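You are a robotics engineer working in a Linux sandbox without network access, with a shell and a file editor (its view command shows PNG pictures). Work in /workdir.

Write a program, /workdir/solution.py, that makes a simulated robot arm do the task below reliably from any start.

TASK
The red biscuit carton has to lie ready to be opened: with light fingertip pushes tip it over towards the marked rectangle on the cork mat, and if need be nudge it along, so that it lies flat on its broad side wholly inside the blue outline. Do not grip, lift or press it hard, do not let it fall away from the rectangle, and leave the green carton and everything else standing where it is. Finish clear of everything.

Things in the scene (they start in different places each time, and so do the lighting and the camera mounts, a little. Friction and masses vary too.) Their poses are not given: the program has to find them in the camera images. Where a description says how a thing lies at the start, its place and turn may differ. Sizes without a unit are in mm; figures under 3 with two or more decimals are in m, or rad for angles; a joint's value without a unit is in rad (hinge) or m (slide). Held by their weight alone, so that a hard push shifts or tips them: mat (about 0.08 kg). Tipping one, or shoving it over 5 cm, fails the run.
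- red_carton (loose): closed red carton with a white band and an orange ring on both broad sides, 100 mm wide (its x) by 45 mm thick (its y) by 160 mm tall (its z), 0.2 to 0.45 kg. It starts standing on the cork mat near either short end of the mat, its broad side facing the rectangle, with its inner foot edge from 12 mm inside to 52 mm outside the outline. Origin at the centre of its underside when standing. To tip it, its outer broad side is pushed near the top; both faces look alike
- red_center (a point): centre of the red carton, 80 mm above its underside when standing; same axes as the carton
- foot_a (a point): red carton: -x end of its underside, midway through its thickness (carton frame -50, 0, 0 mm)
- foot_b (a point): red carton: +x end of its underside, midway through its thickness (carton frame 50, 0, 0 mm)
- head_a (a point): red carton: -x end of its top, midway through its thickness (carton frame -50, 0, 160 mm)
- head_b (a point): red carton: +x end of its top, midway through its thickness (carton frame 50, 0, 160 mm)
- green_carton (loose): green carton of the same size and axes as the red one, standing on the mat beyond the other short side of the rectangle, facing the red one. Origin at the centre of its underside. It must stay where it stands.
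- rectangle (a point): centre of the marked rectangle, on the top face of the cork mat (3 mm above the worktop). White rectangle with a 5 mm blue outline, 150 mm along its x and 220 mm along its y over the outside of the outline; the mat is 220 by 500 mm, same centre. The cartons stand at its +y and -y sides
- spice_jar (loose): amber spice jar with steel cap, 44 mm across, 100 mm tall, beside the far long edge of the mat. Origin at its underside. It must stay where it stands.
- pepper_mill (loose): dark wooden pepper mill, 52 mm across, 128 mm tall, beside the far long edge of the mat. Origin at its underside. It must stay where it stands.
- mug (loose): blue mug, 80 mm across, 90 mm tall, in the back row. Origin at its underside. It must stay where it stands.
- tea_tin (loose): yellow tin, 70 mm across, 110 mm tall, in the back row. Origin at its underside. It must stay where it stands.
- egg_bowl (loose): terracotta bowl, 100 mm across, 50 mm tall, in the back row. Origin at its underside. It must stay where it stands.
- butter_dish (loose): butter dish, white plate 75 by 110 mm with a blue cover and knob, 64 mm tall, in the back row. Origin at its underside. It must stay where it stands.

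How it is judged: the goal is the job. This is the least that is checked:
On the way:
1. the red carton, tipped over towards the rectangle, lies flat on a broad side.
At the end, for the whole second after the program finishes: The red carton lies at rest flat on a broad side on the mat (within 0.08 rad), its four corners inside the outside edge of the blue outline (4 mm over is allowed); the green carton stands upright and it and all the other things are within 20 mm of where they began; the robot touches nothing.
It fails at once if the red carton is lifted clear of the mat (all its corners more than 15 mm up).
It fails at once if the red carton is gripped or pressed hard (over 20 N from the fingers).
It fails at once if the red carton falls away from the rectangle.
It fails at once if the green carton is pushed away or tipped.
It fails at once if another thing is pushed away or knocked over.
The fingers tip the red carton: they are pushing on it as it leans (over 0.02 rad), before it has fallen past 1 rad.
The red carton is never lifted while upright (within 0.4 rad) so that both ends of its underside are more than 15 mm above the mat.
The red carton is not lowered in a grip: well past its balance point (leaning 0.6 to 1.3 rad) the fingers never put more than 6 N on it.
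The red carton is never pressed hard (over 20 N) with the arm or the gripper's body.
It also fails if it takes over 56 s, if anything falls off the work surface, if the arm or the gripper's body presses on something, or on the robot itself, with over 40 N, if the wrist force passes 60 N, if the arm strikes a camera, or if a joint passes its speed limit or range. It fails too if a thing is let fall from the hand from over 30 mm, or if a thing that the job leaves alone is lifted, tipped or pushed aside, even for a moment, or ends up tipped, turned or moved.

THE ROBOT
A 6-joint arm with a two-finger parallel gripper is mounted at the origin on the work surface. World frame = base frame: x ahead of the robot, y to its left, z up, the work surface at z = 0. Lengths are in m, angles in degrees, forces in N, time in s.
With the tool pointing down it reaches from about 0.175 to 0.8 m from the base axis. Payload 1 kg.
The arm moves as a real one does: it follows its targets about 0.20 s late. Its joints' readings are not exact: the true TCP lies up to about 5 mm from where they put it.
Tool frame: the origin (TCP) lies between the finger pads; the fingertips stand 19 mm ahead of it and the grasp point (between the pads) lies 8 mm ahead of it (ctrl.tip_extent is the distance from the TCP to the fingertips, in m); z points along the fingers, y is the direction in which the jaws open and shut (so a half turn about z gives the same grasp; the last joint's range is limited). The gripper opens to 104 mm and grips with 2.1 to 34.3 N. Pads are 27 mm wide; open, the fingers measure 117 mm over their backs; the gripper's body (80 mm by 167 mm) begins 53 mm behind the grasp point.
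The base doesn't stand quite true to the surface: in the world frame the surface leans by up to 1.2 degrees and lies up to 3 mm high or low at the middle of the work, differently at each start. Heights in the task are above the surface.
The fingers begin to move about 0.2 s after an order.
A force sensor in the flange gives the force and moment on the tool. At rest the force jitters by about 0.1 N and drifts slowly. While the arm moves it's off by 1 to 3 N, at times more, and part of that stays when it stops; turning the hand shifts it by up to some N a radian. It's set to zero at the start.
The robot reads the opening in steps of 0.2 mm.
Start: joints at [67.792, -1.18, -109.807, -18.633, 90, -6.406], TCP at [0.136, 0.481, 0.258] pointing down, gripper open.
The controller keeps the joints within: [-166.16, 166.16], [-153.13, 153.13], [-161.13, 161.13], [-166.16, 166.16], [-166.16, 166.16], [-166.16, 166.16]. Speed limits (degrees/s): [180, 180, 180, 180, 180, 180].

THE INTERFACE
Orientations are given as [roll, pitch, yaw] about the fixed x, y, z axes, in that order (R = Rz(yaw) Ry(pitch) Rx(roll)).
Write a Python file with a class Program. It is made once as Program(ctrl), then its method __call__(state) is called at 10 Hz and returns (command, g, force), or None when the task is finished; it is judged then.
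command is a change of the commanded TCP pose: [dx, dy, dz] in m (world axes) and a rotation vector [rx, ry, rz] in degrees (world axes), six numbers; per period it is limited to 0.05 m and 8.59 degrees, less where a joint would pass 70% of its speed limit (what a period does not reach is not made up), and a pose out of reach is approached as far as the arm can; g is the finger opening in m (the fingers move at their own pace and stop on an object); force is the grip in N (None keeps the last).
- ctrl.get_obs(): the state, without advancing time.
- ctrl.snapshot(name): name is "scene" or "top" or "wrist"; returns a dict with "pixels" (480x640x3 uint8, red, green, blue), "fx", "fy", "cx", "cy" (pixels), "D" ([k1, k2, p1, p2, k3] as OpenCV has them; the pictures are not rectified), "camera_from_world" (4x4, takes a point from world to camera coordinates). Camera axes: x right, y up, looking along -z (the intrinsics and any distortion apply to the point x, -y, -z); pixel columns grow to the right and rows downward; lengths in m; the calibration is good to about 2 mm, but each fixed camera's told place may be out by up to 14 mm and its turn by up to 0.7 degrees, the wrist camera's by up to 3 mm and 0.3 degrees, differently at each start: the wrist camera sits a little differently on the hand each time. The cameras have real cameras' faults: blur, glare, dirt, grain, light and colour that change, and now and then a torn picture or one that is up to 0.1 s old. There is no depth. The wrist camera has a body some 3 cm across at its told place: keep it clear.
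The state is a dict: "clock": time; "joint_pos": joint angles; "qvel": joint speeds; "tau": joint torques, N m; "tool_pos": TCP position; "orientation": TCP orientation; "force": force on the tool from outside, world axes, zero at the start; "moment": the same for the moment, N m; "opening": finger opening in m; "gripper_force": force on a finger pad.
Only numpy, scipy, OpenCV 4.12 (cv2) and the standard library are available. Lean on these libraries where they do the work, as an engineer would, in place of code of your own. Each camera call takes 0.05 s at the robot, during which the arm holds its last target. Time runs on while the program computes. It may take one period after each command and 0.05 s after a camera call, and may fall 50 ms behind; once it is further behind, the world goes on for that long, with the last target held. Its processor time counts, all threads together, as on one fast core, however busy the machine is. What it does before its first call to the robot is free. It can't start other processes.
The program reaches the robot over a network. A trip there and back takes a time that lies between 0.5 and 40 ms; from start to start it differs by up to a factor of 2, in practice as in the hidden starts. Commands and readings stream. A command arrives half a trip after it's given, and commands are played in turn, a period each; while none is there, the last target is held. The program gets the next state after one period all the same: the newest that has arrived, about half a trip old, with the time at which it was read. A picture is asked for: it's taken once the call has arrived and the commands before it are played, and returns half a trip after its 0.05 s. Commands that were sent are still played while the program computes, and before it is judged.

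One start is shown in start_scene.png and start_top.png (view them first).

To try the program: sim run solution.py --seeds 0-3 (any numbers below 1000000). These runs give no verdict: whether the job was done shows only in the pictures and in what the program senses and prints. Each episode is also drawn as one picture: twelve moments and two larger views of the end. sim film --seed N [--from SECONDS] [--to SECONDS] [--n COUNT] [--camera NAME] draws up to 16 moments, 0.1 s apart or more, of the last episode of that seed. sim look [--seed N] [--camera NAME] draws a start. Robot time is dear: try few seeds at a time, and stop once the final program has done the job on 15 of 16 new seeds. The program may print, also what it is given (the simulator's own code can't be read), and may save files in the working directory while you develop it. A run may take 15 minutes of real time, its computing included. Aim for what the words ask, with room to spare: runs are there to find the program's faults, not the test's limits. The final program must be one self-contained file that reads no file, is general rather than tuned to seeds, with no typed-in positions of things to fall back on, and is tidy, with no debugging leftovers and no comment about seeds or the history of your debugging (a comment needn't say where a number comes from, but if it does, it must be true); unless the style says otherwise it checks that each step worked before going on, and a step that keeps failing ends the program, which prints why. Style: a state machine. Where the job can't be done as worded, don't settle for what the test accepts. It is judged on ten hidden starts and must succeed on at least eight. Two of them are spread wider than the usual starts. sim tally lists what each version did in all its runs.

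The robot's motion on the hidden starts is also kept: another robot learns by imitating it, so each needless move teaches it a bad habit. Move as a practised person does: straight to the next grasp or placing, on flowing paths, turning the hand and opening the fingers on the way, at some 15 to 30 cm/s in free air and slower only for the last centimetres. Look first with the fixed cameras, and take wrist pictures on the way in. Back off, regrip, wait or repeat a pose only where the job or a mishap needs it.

View /workdir/start_scene.png

View /workdir/start_top.png

```bash
cd /workdir; ls -la; sim --help; sim run --help; sim look --help; sim film --help; nproc; python3 -c "import cv2,scipy;print(cv2.__version__,scipy.__version__)"
```

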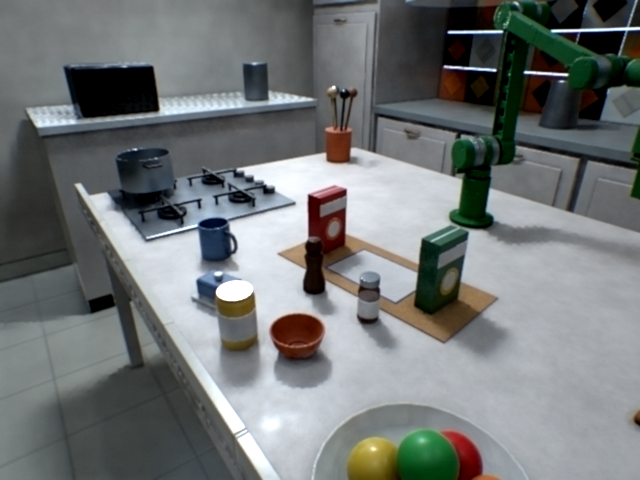

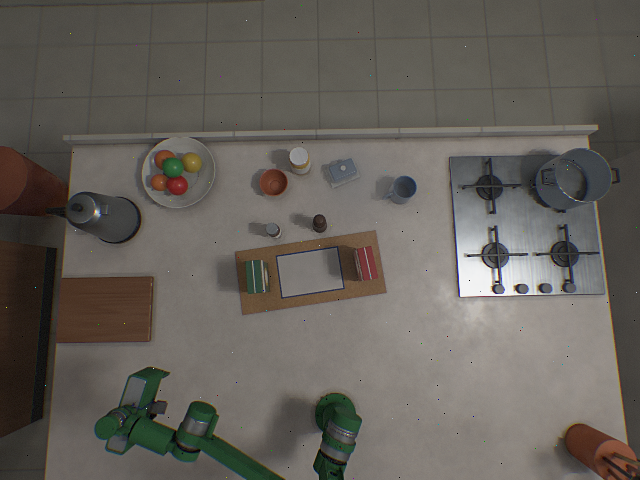

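```text
total 788
drwxr-xr-x  3 agent agent   4096 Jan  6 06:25 .
drwxr-xr-x 23 root  root    4096 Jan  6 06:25 ..
drwxr-xr-x  2 agent agent   4096 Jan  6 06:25 pics
-rw-r--r--  1 agent agent 372138 Jan  1  1970 start_scene.png
-rw-r--r--  1 agent agent 420686 Jan  1  1970 start_top.png
usage: sim [-h] {run,look,film,tally} ...

positional arguments:
  {run,look,film,tally}

options:
  -h, --help            show this help message and exit
usage: sim run [-h] [--seeds SEEDS] [--film] program

positional arguments:
  program

options:
  -h, --help     show this help message and exit
  --seeds SEEDS
  --film
usage: sim look [-h] [--seed SEED] [--camera CAMERA]

options:
  -h, --help       show this help message and exit
  --seed SEED
  --camera CAMERA
usage: sim film [-h] [--seed SEED] [--from START] [--to STOP] [--n N]
                [--camera CAMERA]

options:
  -h, --help       show this help message and exit
  --seed SEED
  --from START
  --to STOP
  --n N
  --camera CAMERA
4
4.12.0 1.16.1
```

```bash
cd /workdir; mkdir -p data; cat > grab.py <<'E'
import numpy as np, pickle, time, os
class Program:
    def __init__(s, ctrl):
        s.c=ctrl
    def __call__(s, st):
        d={n:s.c.snapshot(n) for n in ("scene","top","wrist")}
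        d['st']=st
        k=len(os.listdir('/workdir/data'))
        pickle.dump(d,open(f'/workdir/data/g{k}.pkl','wb'))
        print(st, s.c.tip_extent, [a for a in dir(s.c) if a[0]!='_'])
        for n in ("scene","top","wrist"): print(n,{k:v for k,v in d[n].items() if k!='pixels'})
        return None
E
sim run grab.py --seeds 0-1; ls data pics; sim look --seed 2; sim look --seed 2 --camera wrist
```

```text
seed 0: ran (1.49 s)
  peaks (forces smoothed over 0.04 s; joint_speed as a share of its limit): {'wrist_N': 0.01, 'joint_speed': 0.0}
  printed:
    {'clock': 0.0, 'joint_pos': array([  67.91188496,   -1.09826461, -109.81018088,  -18.33920131,
             90.09175924,   -6.40773828]), 'qvel': array([ 0.04811611, -0.02961406, -0.11066615, -0.08509652, -0.05273811,
           -0.01295788]), 'tau': array([ 1.05550251e-03, -8.47971126e+00,  1.01355085e+01, -1.87963293e+00,
           -1.06420805e-02,  1.15520064e-02]), 'tool_pos': array([0.13455483, 0.48067327, 0.25598695]), 'orientation': array([-179.86721735,    0.36014592,   74.3197421 ]), 'force': array([0., 0., 0.]), 'moment': array([-7.03074123e-05, -9.89247752e-04,  5.98406253e-04]), 'gripper_force': 0.0, 'opening': 0.103819} 0.019 ['PlanningError', 'get_obs', 'snapshot', 'tip_extent']
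    scene {'fx': 426.15999999999997, 'fy': 426.15999999999997, 'cx': 319.5, 'cy': 239.5, 'D': array([-0.05,  0.06,  0.  ,  0.  ,  0.  ]), 'camera_from_world': array([[-0.79954998,  0.60021155,  0.02158535,  0.44233136],
           [-0.27494345, -0.39773553,  0.87533568,  0.07656993],
           [ 0.53397184,  0.69393988,  0.48303366, -1.33721818],
           [ 0.        ,  0.        ,  0.        ,  1.        ]])}
    top {'fx': 366.73, 'fy': 366.79, 'cx': 320.78, 'cy': 231.74, 'D': array([-3.283e-02,  3.659e-02, -2.300e-04,  3.000e-05, -1.260e-02]), 'camera_from_world': array([[-0.01299629, -0.99986638, -0.00991574,  0.03256908],
           [ 0.98611158, -0.01445832,  0.16545365, -0.61818327],
           [-0.1655749 , -0.00762774,  0.98616772, -1.16182207],
           [ 0.        ,  0.        ,  0.        ,  1.        ]])}
    wrist {'fx': 422.9333333333333, 'fy': 422.9333333333333, 'cx': 319.09999999999997, 'cy': 233.36666666666667, 'D': array([0.0232, 0.    , 0.    , 0.    , 0.    ]), 'camera_from_world': array([[ 9.62738759e-01, -2.70418092e-01, -2.85262148e-03,
            -3.19042277e-04],
           [ 2.55413143e-01,  9.12683649e-01, -3.19018313e-01,
            -4.32245064e-01],
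           [ 8.88718645e-02,  3.06402697e-01,  9.47744258e-01,
            -5.49849958e-01],
           [ 0.00000000e+00,  0.00000000e+00,  0.00000000e+00,
             1.00000000e+00]])}
seed 1: ran (1.5 s)
  peaks (forces smoothed over 0.04 s; joint_speed as a share of its limit): {'wrist_N': 0.01, 'joint_speed': 0.0}
  printed:
    {'clock': 0.0, 'joint_pos': array([  67.91739786,   -1.17833292, -109.81043658,  -18.3410743 ,
             90.09642379,   -6.40837677]), 'qvel': array([-0.01591968,  0.00748294, -0.06113473, -0.02029866,  0.21074619,
            0.10118433]), 'tau': array([-1.70834678e-01, -1.04018650e+01,  1.02070747e+01, -1.88192071e+00,
            7.97875787e-03,  2.67472085e-02]), 'tool_pos': array([0.13447088, 0.48063374, 0.25668303]), 'orientation': array([-179.87169549,    0.27844863,   74.32584152]), 'force': array([0., 0., 0.]), 'moment': array([0.01146594, 0.00764352, 0.00432049]), 'gripper_force': 0.0, 'opening': 0.103819} 0.019 ['PlanningError', 'get_obs', 'snapshot', 'tip_extent']
    scene {'fx': 426.15999999999997, 'fy': 426.15999999999997, 'cx': 319.5, 'cy': 239.5, 'D': array([-0.05,  0.06,  0.  ,  0.  ,  0.  ]), 'camera_from_world': array([[-0.78661049,  0.61710935,  0.0204934 ,  0.4374109 ],
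           [-0.26322742, -0.36518158,  0.89294666,  0.08867232],
           [ 0.55852955,  0.69700679,  0.44969576, -1.31739997],
           [ 0.        ,  0.        ,  0.        ,  1.        ]])}
    top {'fx': 366.73, 'fy': 366.79, 'cx': 320.78, 'cy': 231.74, 'D': array([-3.283e-02,  3.659e-02, -2.300e-04,  3.000e-05, -1.260e-02]), 'camera_from_world': array([[-0.01975491, -0.9997723 , -0.00806836,  0.06193684],
           [ 0.98712493, -0.0207849 ,  0.15859495, -0.60493188],
           [-0.15872653, -0.00483145,  0.98731076, -1.18215511],
           [ 0.        ,  0.        ,  0.        ,  1.        ]])}
    wrist {'fx': 422.9333333333333, 'fy': 422.9333333333333, 'cx': 319.09999999999997, 'cy': 233.36666666666667, 'D': array([0.0232, 0.    , 0.    , 0.    , 0.    ]), 'camera_from_world': array([[ 9.62769464e-01, -2.70309605e-01, -2.77050216e-03,
            -3.24612721e-04],
           [ 2.55463915e-01,  9.13148789e-01, -3.17643632e-01,
            -4.32543520e-01],
           [ 8.83920054e-02,  3.05109826e-01,  9.48206121e-01,
            -5.49935584e-01],
           [ 0.00000000e+00,  0.00000000e+00,  0.00000000e+00,
             1.00000000e+00]])}
2 run
data:
g0.pkl
g1.pkl

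pics:
picture: /workdir/pics/look_1.png
picture: /workdir/pics/look_2.png
```

```bash
cd /workdir; for s in 3 4 5 6 7 8; do sim look --seed $s --camera top; sim look --seed $s --camera scene; done; ls -la pics; python3 -c "
import cv2,glob
for f in sorted(glob.glob('pics/*')): print(f,cv2.imread(f).shape)"
```

View /workdir/pics/look_1.png

View /workdir/pics/look_2.png

```text
picture: /workdir/pics/look_3.png
picture: /workdir/pics/look_4.png
picture: /workdir/pics/look_5.png
picture: /workdir/pics/look_6.png
picture: /workdir/pics/look_7.png
picture: /workdir/pics/look_8.png
picture: /workdir/pics/look_9.png
picture: /workdir/pics/look_10.png
picture: /workdir/pics/look_11.png
picture: /workdir/pics/look_12.png
picture: /workdir/pics/look_13.png
picture: /workdir/pics/look_14.png
total 5472
drwxr-xr-x 2 agent agent   4096 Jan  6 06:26 .
drwxr-xr-x 4 agent agent   4096 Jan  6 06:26 ..
-rw-r--r-- 1 agent agent 348021 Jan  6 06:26 look_1.png
-rw-r--r-- 1 agent agent 382875 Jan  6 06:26 look_10.png
-rw-r--r-- 1 agent agent 422390 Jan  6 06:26 look_11.png
-rw-r--r-- 1 agent agent 336864 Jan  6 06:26 look_12.png
-rw-r--r-- 1 agent agent 437011 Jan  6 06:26 look_13.png
-rw-r--r-- 1 agent agent 355944 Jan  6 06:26 look_14.png
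-rw-r--r-- 1 agent agent 273167 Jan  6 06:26 look_2.png
-rw-r--r-- 1 agent agent 465721 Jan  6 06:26 look_3.png
-rw-r--r-- 1 agent agent 348603 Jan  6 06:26 look_4.png
-rw-r--r-- 1 agent agent 423017 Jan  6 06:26 look_5.png
-rw-r--r-- 1 agent agent 357341 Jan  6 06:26 look_6.png
-rw-r--r-- 1 agent agent 416071 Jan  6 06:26 look_7.png
-rw-r--r-- 1 agent agent 395374 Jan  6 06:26 look_8.png
-rw-r--r-- 1 agent agent 603849 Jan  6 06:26 look_9.png
pics/look_1.png (480, 640, 3)
pics/look_10.png (480, 640, 3)
pics/look_11.png (480, 640, 3)
pics/look_12.png (480, 640, 3)
pics/look_13.png (480, 640, 3)
pics/look_14.png (480, 640, 3)
pics/look_2.png (480, 640, 3)
pics/look_3.png (480, 640, 3)
pics/look_4.png (480, 640, 3)
pics/look_5.png (480, 640, 3)
pics/look_6.png (480, 640, 3)
pics/look_7.png (480, 640, 3)
pics/look_8.png (480, 640, 3)
pics/look_9.png (480, 640, 3)
```

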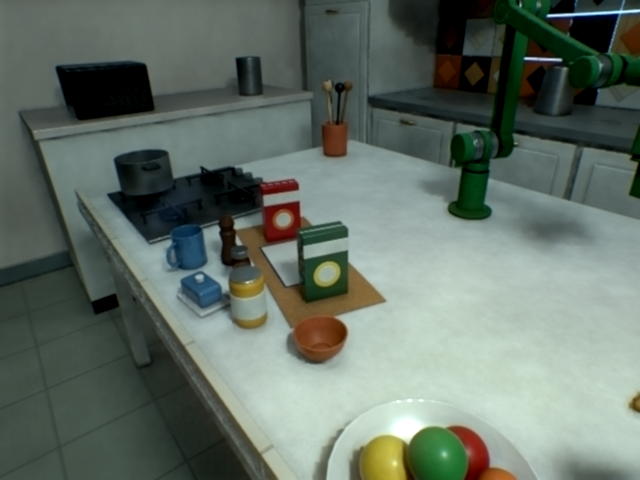

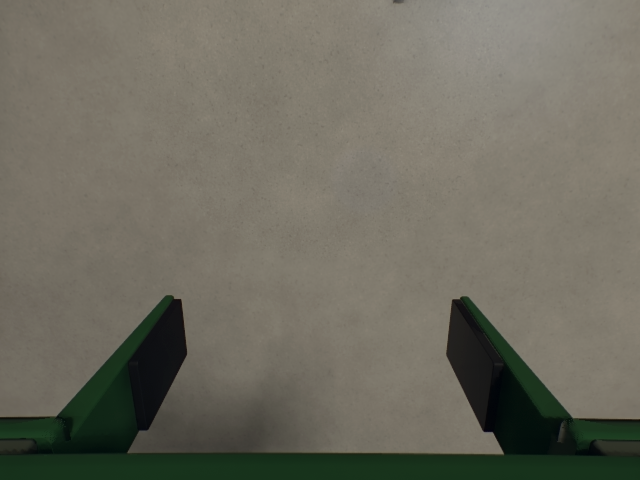

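```bash
cd /workdir; python3 -c "
import cv2,numpy as np
t=[cv2.resize(cv2.imread(f'pics/look_{i}.png')[130:370,160:480],None,fx=2,fy=2,interpolation=cv2.INTER_CUBIC) for i in range(3,15,2)]
s=[cv2.resize(cv2.imread(f'pics/look_{i}.png')[140:380,180:500],None,fx=2,fy=2,interpolation=cv2.INTER_CUBIC) for i in range(4,15,2)]
cv2.imwrite('t.png',np.vstack([np.hstack(t[:3]),np.hstack(t[3:])]))
cv2.imwrite('s.png',np.vstack([np.hstack(s[:3]),np.hstack(s[3:])]))
"
python3 -c "
import pickle,numpy as np
from scipy.spatial.transform import Rotation as R
for k in (0,1):
  d=pickle.load(open(f'/workdir/data/g{k}.pkl','rb'))
  for n in ('scene','top','wrist'): print(n,np.linalg.inv(d[n]['camera_from_world'])[:3,3])
  T=np.eye(4);T[:3,:3]=R.from_euler('xyz',d['st']['orientation'],degrees=True).as_matrix();T[:3,3]=d['st']['tool_pos']
  print(np.round(T,3));print(np.round(np.linalg.inv(T)@np.linalg.inv(d['wrist']['camera_from_world']),4))
"
```

View /workdir/t.png

View /workdir/s.png

```text
scene [1.08875529 0.69291121 0.56934912]
top [0.41765238 0.01476476 1.24835504]
wrist [0.15957442 0.56289224 0.38322214]
[[ 0.27   0.963 -0.004  0.135]
 [ 0.963 -0.27  -0.005  0.481]
 [-0.006 -0.002 -1.     0.256]
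 [ 0.     0.     0.     1.   ]]
[[-1.000e-04  9.497e-01  3.131e-01  8.510e-02]
 [ 1.000e+00 -0.000e+00  6.000e-04  1.600e-03]
 [ 5.000e-04  3.131e-01 -9.497e-01 -1.278e-01]
 [ 0.000e+00  0.000e+00  0.000e+00  1.000e+00]]
scene [1.1032198  0.68068786 0.5042855 ]
top [0.41072751 0.04363777 1.26359333]
wrist [0.1594217  0.5626796  0.38405669]
[[ 0.27   0.963 -0.003  0.134]
 [ 0.963 -0.27  -0.004  0.481]
 [-0.005 -0.002 -1.     0.257]
 [ 0.     0.     0.     1.   ]]
[[-1.000e-04  9.497e-01  3.130e-01  8.510e-02]
 [ 1.000e+00 -0.000e+00  5.000e-04  1.600e-03]
 [ 5.000e-04  3.130e-01 -9.497e-01 -1.278e-01]
 [ 0.000e+00  0.000e+00  0.000e+00  1.000e+00]]
```

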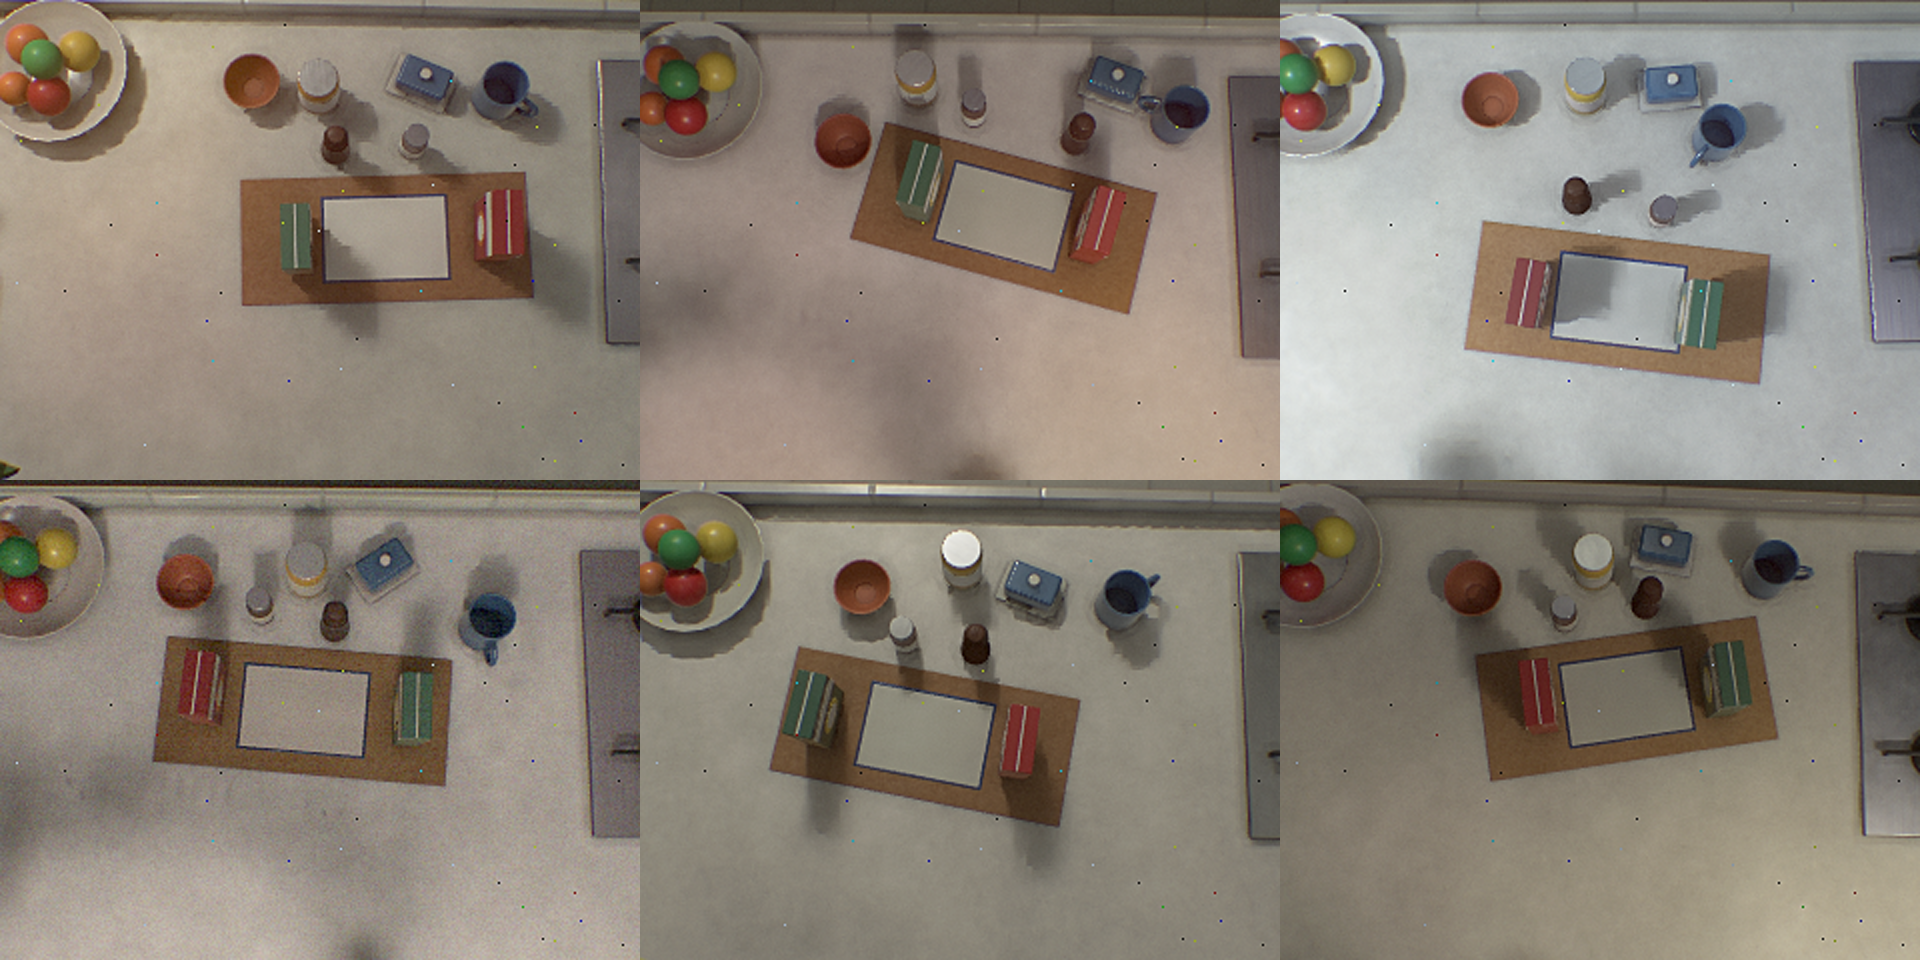

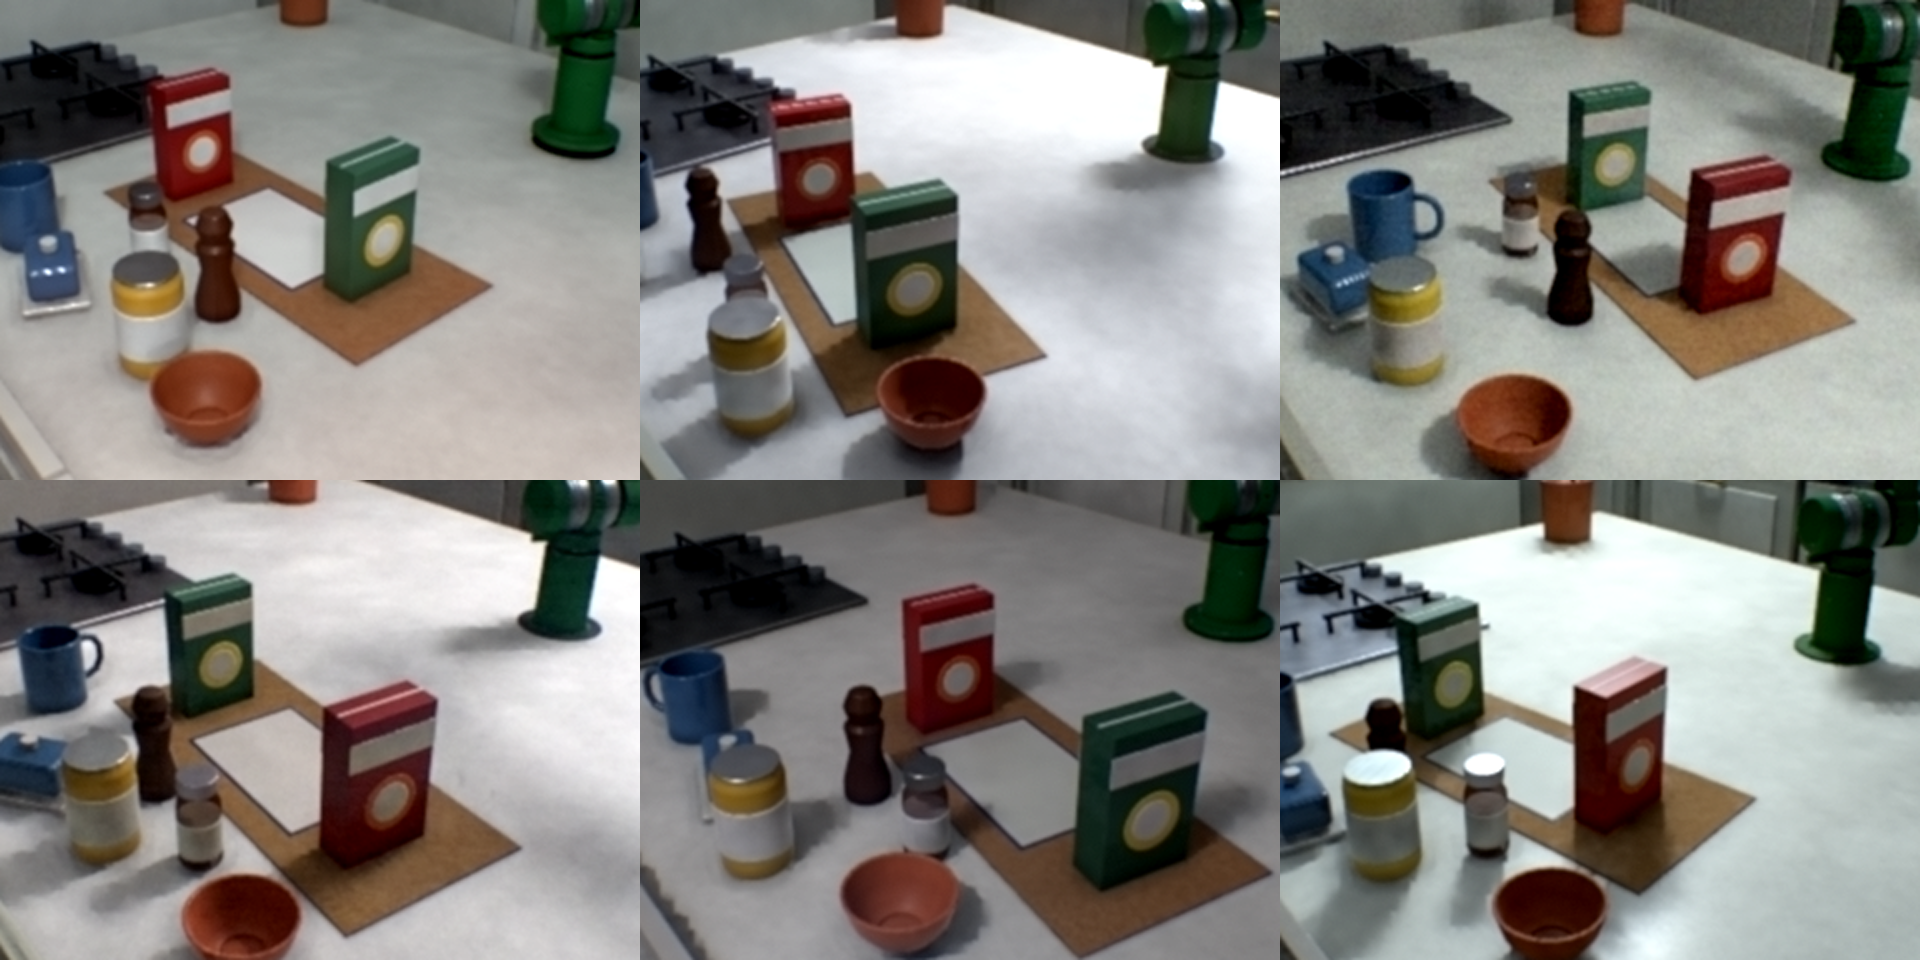

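```bash
cd /workdir; cat > vis.py <<'E'
import itertools
from dataclasses import dataclass, replace

import cv2
import numpy as np
from scipy.optimize import least_squares
from scipy.spatial.transform import Rotation

cv2.setNumThreads(1)

# Sizes (m)
WIDTH, THICK, TALL = 0.100, 0.045, 0.160
OUTLINE = np.array([0.110, 0.075])      # half length, half width
MAT = np.array([0.250, 0.110])
MAT_TOP = 0.003
BAND = (0.105, 0.145)                   # heights on the carton that the white band may cover

SIGNS = np.array(list(itertools.product((-1, 1), repeat=3)), float)


def turn(angle):
    c, s = np.cos(angle), np.sin(angle)
    return np.array([[c, -s, 0], [s, c, 0], [0, 0, 1]])


def transform(T, points):
    return points @ T[:3, :3].T + T[:3, 3]


def planar(x, y, angle):
    T = np.eye(4)
    T[:3, :3], T[:2, 3] = turn(angle), (x, y)
    return T


@dataclass
class Layout:
    """Where things are. The mat frame has its origin at the rectangle's centre, x the way
    the carton is to fall and z up."""
    mat: np.ndarray         # x, y, z, roll, pitch, yaw of the mat frame in the world
    carton: np.ndarray      # x, y, yaw of the red carton's centre in the mat frame
    lying: bool = False

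    @property
    def half(self):
        return np.array([TALL, WIDTH, THICK] if self.lying else [THICK, WIDTH, TALL]) / 2

    def world_from_mat(self):
        T = np.eye(4)
        T[:3, :3], T[:3, 3] = Rotation.from_euler("xyz", self.mat[3:]).as_matrix(), self.mat[:3]
        return T

    def world_from_carton(self):
        return self.world_from_mat() @ planar(*self.carton)

    def corners(self):
        """The carton's corners in its own frame, whose origin is on the mat."""
        return (SIGNS + [0, 0, 1]) * self.half


class View:
    """A rectified picture, as maps of how red and how cork-coloured each pixel is."""
    _maps = {}

    def __init__(self, shot, hidden=None):
        self.K = np.array([[shot["fx"], 0, shot["cx"]], [0, shot["fy"], shot["cy"]], [0, 0, 1]])
        self.T = np.diag([1., -1, -1, 1]) @ shot["camera_from_world"]
        self.eye = np.linalg.inv(self.T)[:3, 3]
        self.size = shot["pixels"].shape[1::-1]
        key = self.K.tobytes()
        if key not in self._maps:
            self._maps[key] = cv2.initUndistortRectifyMap(
                self.K, np.asarray(shot["D"], float), None, self.K, self.size, cv2.CV_16SC2)
        rgb = cv2.remap(cv2.medianBlur(shot["pixels"], 3), *self._maps[key], cv2.INTER_LINEAR)
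        self.rgb = rgb
        rgb = cv2.GaussianBlur(rgb.astype(np.float32), (0, 0), 0.8)
        some = rgb[::8, ::8].reshape(-1, 3)
        grey = some[(some.min(1) > 0.65 * some.max(1)) & (some.max(1) < 250)]
        white = np.median(grey, axis=0) if len(grey) > 50 else np.full(3, 128.)
        r, g, b = (c / np.float32(w) for c, w in zip(cv2.split(rgb), white))
        total = r + g + b + 0.15
        self.red = np.clip((r - g - np.maximum(g - b, 0)) / total, 0, 0.3) / 0.3
        self.cork = np.clip((np.minimum(r, g) - b) / total, -0.12, 0.12) / 0.12
        self.clear = np.zeros(self.size[::-1], np.float32)
        self.clear[6:-6, 6:-6] = 1
        for solid in hidden if hidden is not None else ():
            self.hide(self.clear, self.pixels(solid @ np.linalg.inv(self.T)[:3, :3].T + self.eye))

    def pixels(self, points):
        p = transform(self.T, points) @ self.K.T
        return p[..., :2] / np.maximum(p[..., 2:], 1e-3)

    @staticmethod
    def hide(mask, pixels):
        hull = cv2.convexHull(np.clip(pixels, -5000, 5000).astype(np.int32))
        cv2.fillConvexPoly(mask, hull, 0)
        cv2.polylines(mask, [hull], True, 0, 7)

    def from_above(self, image, origin, step, shape):
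        """The image laid on the mat's plane: columns along world x, rows along world y."""
        plane = np.array([[step, 0, origin[0]], [0, step, origin[1]], [0, 0, MAT_TOP], [0, 0, 1]])
        return cv2.warpPerspective(image, self.K @ self.T[:3] @ plane, shape,
                                   flags=cv2.INTER_LINEAR | cv2.WARP_INVERSE_MAP)


def sample(image, pixels):
    return cv2.remap(image, np.ascontiguousarray(pixels, np.float32), None, cv2.INTER_LINEAR)


def along(a, b, step):
    n = max(int(np.linalg.norm(b - a) / step), 3)
    return a + np.outer((np.arange(n) + 0.5) / n, b - a)


class Edges:
    """Points on model edges, and the direction in the picture in which the colour map rises."""

    def __init__(self, view, image, clear, frame, segments, step):
        self.view, self.image, self.clear = view, image, clear
        points, normals = [], []
        for a, b, towards, sign in segments:
            pa, pb, pt = view.pixels(transform(frame, np.array([a, b, towards])))
            normal = np.array([pa[1] - pb[1], pb[0] - pa[0]]) / (np.linalg.norm(pb - pa) + 1e-9)
            points.append(along(a, b, step))
            normals.append(np.tile(normal * sign * np.sign(normal @ (pt - pa)), (len(points[-1]), 1)))
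        self.points, self.normals = np.vstack(points), np.vstack(normals)

    def contrast(self, frames, reach):
        """For each candidate frame, the summed colour step across the edges."""
        world = self.points @ frames[:, :3, :3].transpose(0, 2, 1) + frames[:, None, :3, 3]
        p = self.view.pixels(world)
        high, low = p + reach * self.normals, p - reach * self.normals
        step = sample(self.image, high) - sample(self.image, low)
        return (step * sample(self.clear, high) * sample(self.clear, low)).sum(1)

    def match(self, frame, reach):
        """Finds the edges within reach pixels. Returns the matched points, their normals,
        where along the normals they were seen, and how many points were in view."""
        p = self.view.pixels(transform(frame, self.points))
        offsets = np.arange(-reach - 2, reach + 2.1, 0.5)
        line = p[:, None] + offsets[:, None] * self.normals[:, None]
        colour, clear = sample(self.image, line), sample(self.clear, line)
        rise = (colour[:, 8:] - colour[:, :-8]) * clear[:, 8:] * clear[:, :-8]
        peak = rise.max(1, keepdims=True)
        near = np.abs(np.arange(rise.shape[1]) - rise.argmax(1)[:, None]) <= 5
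        weight = np.maximum(rise - 0.7 * peak, 0) * near
        offset = weight @ offsets[4:-4] / (weight.sum(1) + 1e-9)
        in_view = clear[:, np.abs(offsets) <= 4].min(1) > 0.9
        ok = in_view & (peak[:, 0] > 0.15)
        seen = (p * self.normals).sum(1) + offset
        return self.points[ok], self.normals[ok], seen[ok], int(in_view.sum())


def mat_edges(view, layout):
    clear = view.clear.copy()
    view.hide(clear, view.pixels(transform(layout.world_from_carton(), layout.corners())))
    ring = np.array([[1, 1], [-1, 1], [-1, -1], [1, -1], [1, 1]])
    segments = [(np.append(a * half, 0), np.append(b * half, 0), np.zeros(3), sign)
                for half, sign in ((MAT, 1), (OUTLINE, -1)) for a, b in zip(ring, ring[1:])]
    return Edges(view, view.cork, clear, layout.world_from_mat(), segments, 0.012)


def carton_edges(view, layout):
    frame, corners = layout.world_from_carton(), layout.corners()
    hull = cv2.convexHull(view.pixels(transform(frame, corners)).astype(np.float32), returnPoints=False)[:, 0]
    segments = [(corners[i], corners[j], corners.mean(0), 1) for i, j in zip(hull, np.roll(hull, 1))]
    edges = Edges(view, view.red, view.clear, frame, segments, 0.005)
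    height = edges.points[:, 0] + TALL / 2 if layout.lying else edges.points[:, 2]
    keep = (height < BAND[0]) | (height > BAND[1])
    edges.points, edges.normals = edges.points[keep], edges.normals[keep]
    return edges


def grid(span, step):
    return np.linspace(-span, span, 2 * round(span / step) + 1)


def search_shift(view, layout, span):
    """Shifts the whole layout over the worktop to where it best matches the picture."""
    shifts = np.array(list(itertools.product(grid(span, 0.004), repeat=2)))
    score = 0
    for edges, frame in ((mat_edges(view, layout), layout.world_from_mat()),
                         (carton_edges(view, layout), layout.world_from_carton())):
        frames = np.tile(frame, (len(shifts), 1, 1))
        frames[:, :2, 3] += shifts
        score = score + edges.contrast(frames, 4)
    return replace(layout, mat=layout.mat + np.r_[shifts[score.argmax()], 0, 0, 0, 0])


def search_carton(view, layout, span, reach):
    """Moves the carton on the mat to where it best matches the picture."""
    poses = layout.carton + np.array(list(itertools.product(
        grid(span, 0.005), grid(span, 0.005), grid(0.21, 0.07))))
    frames = np.tile(np.eye(4), (len(poses), 1, 1))
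    frames[:, :3, :3] = Rotation.from_rotvec(poses[:, 2:] * [0, 0, 1]).as_matrix()
    frames[:, :2, 3] = poses[:, :2]
    score = carton_edges(view, layout).contrast(layout.world_from_mat() @ frames, reach)
    return replace(layout, carton=poses[score.argmax()])


def refine(view, layout, prior, spread, reaches):
    """Fits mat and carton to the picture's edges, held loosely to the prior.
    Returns the layout and, for mat and carton, (points that fit, points in view)."""
    def unpack(x):
        return replace(layout, mat=x[:6], carton=x[6:])

    def misses(x, matches):
        mat = unpack(x).world_from_mat()
        return [(view.pixels(transform(frame, points)) * normals).sum(1) - seen
                for frame, (points, normals, seen, _) in zip((mat, mat @ planar(*x[6:])), matches)]

    def residuals(x, matches):
        miss = np.concatenate(misses(x, matches))
        return np.r_[0.5 * np.sign(miss) * np.sqrt(np.log1p(miss ** 2)), (x - x0) / spread]

    x0, x = np.r_[prior.mat, prior.carton], np.r_[layout.mat, layout.carton]
    for reach in reaches:
        now = unpack(x)
        matches = (mat_edges(view, now).match(now.world_from_mat(), reach),
                   carton_edges(view, now).match(now.world_from_carton(), reach))
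        x = least_squares(residuals, x, x_scale=spread, args=(matches,), max_nfev=6, ftol=1e-2).x
    support = [(int((np.abs(miss) < 2).sum()), match[3]) for miss, match in zip(misses(x, matches), matches)]
    return unpack(x), support


def find_layout(view):
    """Finds the mat and the standing red carton in the top camera's picture."""
    step, origin, shape = 0.005, np.array([0.05, -0.7]), (190, 280)
    cork = view.from_above(np.maximum(view.cork, 0), origin, step, shape)
    cells = np.stack(np.meshgrid(*[grid(0.29, step)] * 2), axis=-1)
    best = (-np.inf,)
    for yaw in np.radians(np.arange(0, 180, 4)):
        local = np.abs(cells @ turn(yaw)[:2, :2])
        on_cork = (local < MAT).all(-1) & ~(local < OUTLINE).all(-1)
        template = (2. * on_cork - 1) * (local < MAT + 0.02).all(-1)
        _, score, _, cell = cv2.minMaxLoc(cv2.filter2D(cork, -1, template.astype(np.float32),
                                                       borderType=cv2.BORDER_CONSTANT))
        best = max(best, (score, cell, yaw))
    mat = np.r_[origin + step * np.array(best[1]), MAT_TOP, 0, 0, best[2]]

    spots = np.stack(np.meshgrid(grid(0.23, 0.005), grid(0.09, 0.005), [TALL]), axis=-1)[:, :, 0]
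    red = sample(view.red, view.pixels(transform(Layout(mat, np.zeros(3)).world_from_mat(), spots)))
    col, row = cv2.minMaxLoc(cv2.blur(red, (9, 19)))[3]
    carton = np.r_[spots[row, col, :2], 0]
    if carton[0] > 0:
        mat[5], carton = mat[5] - np.pi, -carton
    layout = search_carton(view, Layout(mat, carton), 0.025, 2)
    spread = np.array([0.02, 0.02, 0.008, 0.01, 0.01, 0.1, 0.02, 0.02, 0.2])
    return refine(view, layout, layout, spread, (5, 3, 3))
E
cat > dbg.py <<'E'
import cv2,numpy as np
def draw(S,view,L,z=1):
    im=cv2.resize(np.ascontiguousarray(view.rgb[...,::-1]),None,fx=z,fy=z,interpolation=cv2.INTER_CUBIC)
    m=cv2.resize(view.clear,None,fx=z,fy=z)<0.5
    im[m]=im[m]*0.7+np.array([60,0,0])
    for e,f,c in ((S.mat_edges(view,L),L.world_from_mat(),(0,255,255)),(S.carton_edges(view,L),L.world_from_carton(),(255,255,0))):
        for p in view.pixels(S.transform(f,e.points)):
            if np.abs(p).max()<3000: cv2.circle(im,tuple(np.round((p+.5)*z-.5).astype(int)),1,c,-1)
    return im
E
mkdir -p looks; for s in $(seq 10 49); do f=$(sim look --seed $s --camera top | awk '{print $2}'); mv $f looks/$s.png; done
cat > t1.py <<'E'
import vis as S,dbg,pickle,cv2,numpy as np,time
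np.set_printoptions(precision=1,suppress=True,linewidth=150)
d=pickle.load(open('data/g0.pkl','rb'))['top']
ims=[]
for s in range(10,50):
    sh=dict(d,pixels=cv2.imread(f'looks/{s}.png')[...,::-1].copy())
    t=time.time();v=S.View(sh);L,sup=S.find_layout(v);t=time.time()-t
    print(s,L.mat[:3]*1000,np.degrees(L.mat[3:]),'d %.0f v %.0f yaw %.1f'%(-L.carton[0]*1000-132.5,L.carton[1]*1000,np.degrees(L.carton[2])),sup,'%.2f'%t)
    c=v.pixels(L.mat[:3]).astype(int)*2
    ims.append(dbg.draw(S,v,L,2)[c[1]-140:c[1]+100,c[0]-190:c[0]+190])
cv2.imwrite('t.png',np.vstack([np.hstack(ims[i:i+5]) for i in range(0,40,5)]))
E
python3 t1.py
```

View /workdir/t.png

```text
10 [567.5 -62.8 -20.3] [ 0.1 -0.1 75.6] d 21 v -10 yaw 2.8 [(151, 160), (60, 106)] 0.17
11 [469.8  74.4 -16.9] [  -0.2   -0.2 -106.4] d 45 v -8 yaw -2.6 [(147, 166), (103, 106)] 0.16
12 [543.4  90.5 -13. ] [-0.2  0.1 77.7] d 5 v -14 yaw -2.8 [(157, 161), (92, 106)] 0.16
13 [591.   53.4 -17.3] [-0.2  0.4 81.4] d -3 v -6 yaw -5.2 [(158, 160), (93, 106)] 0.16
14 [589.  101.2 -13.1] [  0.2   0.1 -79.7] d 24 v 2 yaw 1.9 [(162, 162), (77, 106)] 0.16
15 [618.9 -77.4 -23.5] [  -0.1    0.5 -107.3] d -0 v 1 yaw 3.4 [(154, 159), (97, 106)] 0.16
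16 [540.2  -4.5 -20.6] [ 0.   0.5 85.1] d 13 v 1 yaw 3.5 [(159, 167), (65, 106)] 0.16
17 [489.6 -41.6 -13.4] [  0.1   0.5 -96.3] d 17 v -8 yaw 5.2 [(167, 167), (94, 106)] 0.16
18 [496.   60.5 -22.9] [   0.1   -0.1 -106.6] d 24 v 6 yaw 1.0 [(168, 168), (99, 106)] 0.16
19 [490.8  80.4 -19.5] [   0.     0.1 -105.8] d 31 v -6 yaw 0.2 [(158, 167), (103, 106)] 0.16
20 [574.6 -92.5 -17.8] [  0.1   0.3 -90.1] d -8 v 5 yaw 2.5 [(139, 159), (93, 106)] 0.16
21 [482.6 103.8  -5.9] [  -0.2    0.2 -103.9] d 46 v 0 yaw -3.7 [(166, 166), (97, 106)] 0.16
22 [543.3 -12.4  -4.1] [  0.2   0.4 -84.9] d 57 v 5 yaw 9.5 [(146, 161), (66, 106)] 0.16
23 [593.1  79.7 -20.1] [-0.1  0.3 74.7] d 29 v -12 yaw -2.7 [(161, 161), (91, 106)] 0.17
24 [558.9 -36.7 -16.8] [-0.1 -0.5 88.1] d 4 v -6 yaw -1.9 [(160, 160), (84, 106)] 0.16
25 [ 524.6 -107.9  -19. ] [-0.1 -0.1 86.3] d 32 v 10 yaw 2.0 [(144, 159), (99, 106)] 0.16
26 [505.6 -33.6 -25.8] [  0.1   0.6 -84.6] d 23 v 5 yaw 1.5 [(168, 168), (92, 106)] 0.16
27 [641.8 -19.6 -17.3] [ 0.2  0.4 81.8] d 11 v -19 yaw -2.8 [(159, 159), (63, 106)] 0.16
28 [546.6  45.7 -22.8] [-0.2  0.5 72.6] d 5 v -4 yaw 2.1 [(164, 164), (101, 106)] 0.16
29 [475.  -40.1  -7.3] [ 0.1  0.1 82.4] d 36 v 14 yaw -0.8 [(159, 168), (104, 106)] 0.16
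30 [504.   25.   -9.5] [  0.1  -0.1 -85.9] d 44 v 7 yaw -4.1 [(164, 164), (92, 106)] 0.17
31 [443.1 -78.2 -17.9] [-0.1 -0.3 87.2] d 34 v -11 yaw -2.2 [(161, 167), (99, 106)] 0.16
32 [590.  -85.1  -7. ] [  0.1   0.4 -95.5] d 49 v 3 yaw 5.7 [(163, 163), (87, 106)] 0.16
33 [551.   33.2  -4.1] [-0.2  0.4 79.4] d 27 v 7 yaw -3.4 [(169, 169), (91, 106)] 0.16
34 [432.3  65.4 -19.7] [ -0.1  -0.  -86.7] d 59 v -5 yaw 1.6 [(159, 166), (71, 106)] 0.16
35 [568.7 -94.6  -5.9] [  0.2  -0.2 -74.6] d -9 v -4 yaw 1.9 [(157, 163), (103, 106)] 0.17
36 [505.8 106.5  -8.8] [-0.1  0.5 85.1] d 54 v 6 yaw -0.4 [(170, 170), (99, 106)] 0.16
37 [ 438.4 -117.4   -8.5] [ 0.2 -0.3 97.3] d 47 v 7 yaw -1.5 [(165, 165), (102, 106)] 0.17
38 [524.3  34.8 -18.8] [  0.1   0.5 -87.3] d -0 v 8 yaw 6.5 [(160, 160), (79, 106)] 0.17
39 [518.9 -90.7 -17.2] [  0.    0.6 -97.3] d 36 v 5 yaw 0.6 [(136, 173), (71, 106)] 0.16
40 [464.4 -37.2 -18.3] [   0.1    0.4 -105.2] d 46 v 4 yaw -1.5 [(164, 166), (76, 106)] 0.17
41 [399.7 460.6   2. ] [ -0.3  -0.  -85.3] d 64 v -56 yaw -6.9 [(13, 160), (35, 106)] 0.18
42 [576.8 -42.5 -11.5] [-0.2 -0.6 94.4] d 27 v 7 yaw 2.6 [(160, 161), (81, 106)] 0.17
43 [524.1  14.8  -5.9] [ -0.3  -0.2 100.1] d 26 v 3 yaw -1.8 [(167, 169), (96, 106)] 0.17
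44 [ 572.9 -113.   -14.9] [ -0.2  -0.2 107. ] d 15 v -3 yaw 0.4 [(157, 157), (104, 106)] 0.16
45 [553.8 -87.3  -4.7] [  0.3   0.1 -80. ] d 38 v 6 yaw 1.2 [(172, 172), (97, 106)] 0.17
46 [463.8 -79.7 -19.9] [-0.3 -0.6 94.1] d 5 v 3 yaw 1.7 [(157, 166), (104, 106)] 0.17
47 [513.5 -78.9  -4.5] [-0.3 -0.1 77.1] d 41 v 2 yaw 3.3 [(165, 166), (105, 106)] 0.16
48 [ 617.1 -123.9   -6.2] [  0.    0.2 -85.6] d 43 v 19 yaw 0.2 [(168, 171), (91, 106)] 0.16
49 [488.5 -62.3 -15. ] [ 0.   0.  94.5] d 43 v 1 yaw 4.1 [(157, 166), (106, 106)] 0.16
```

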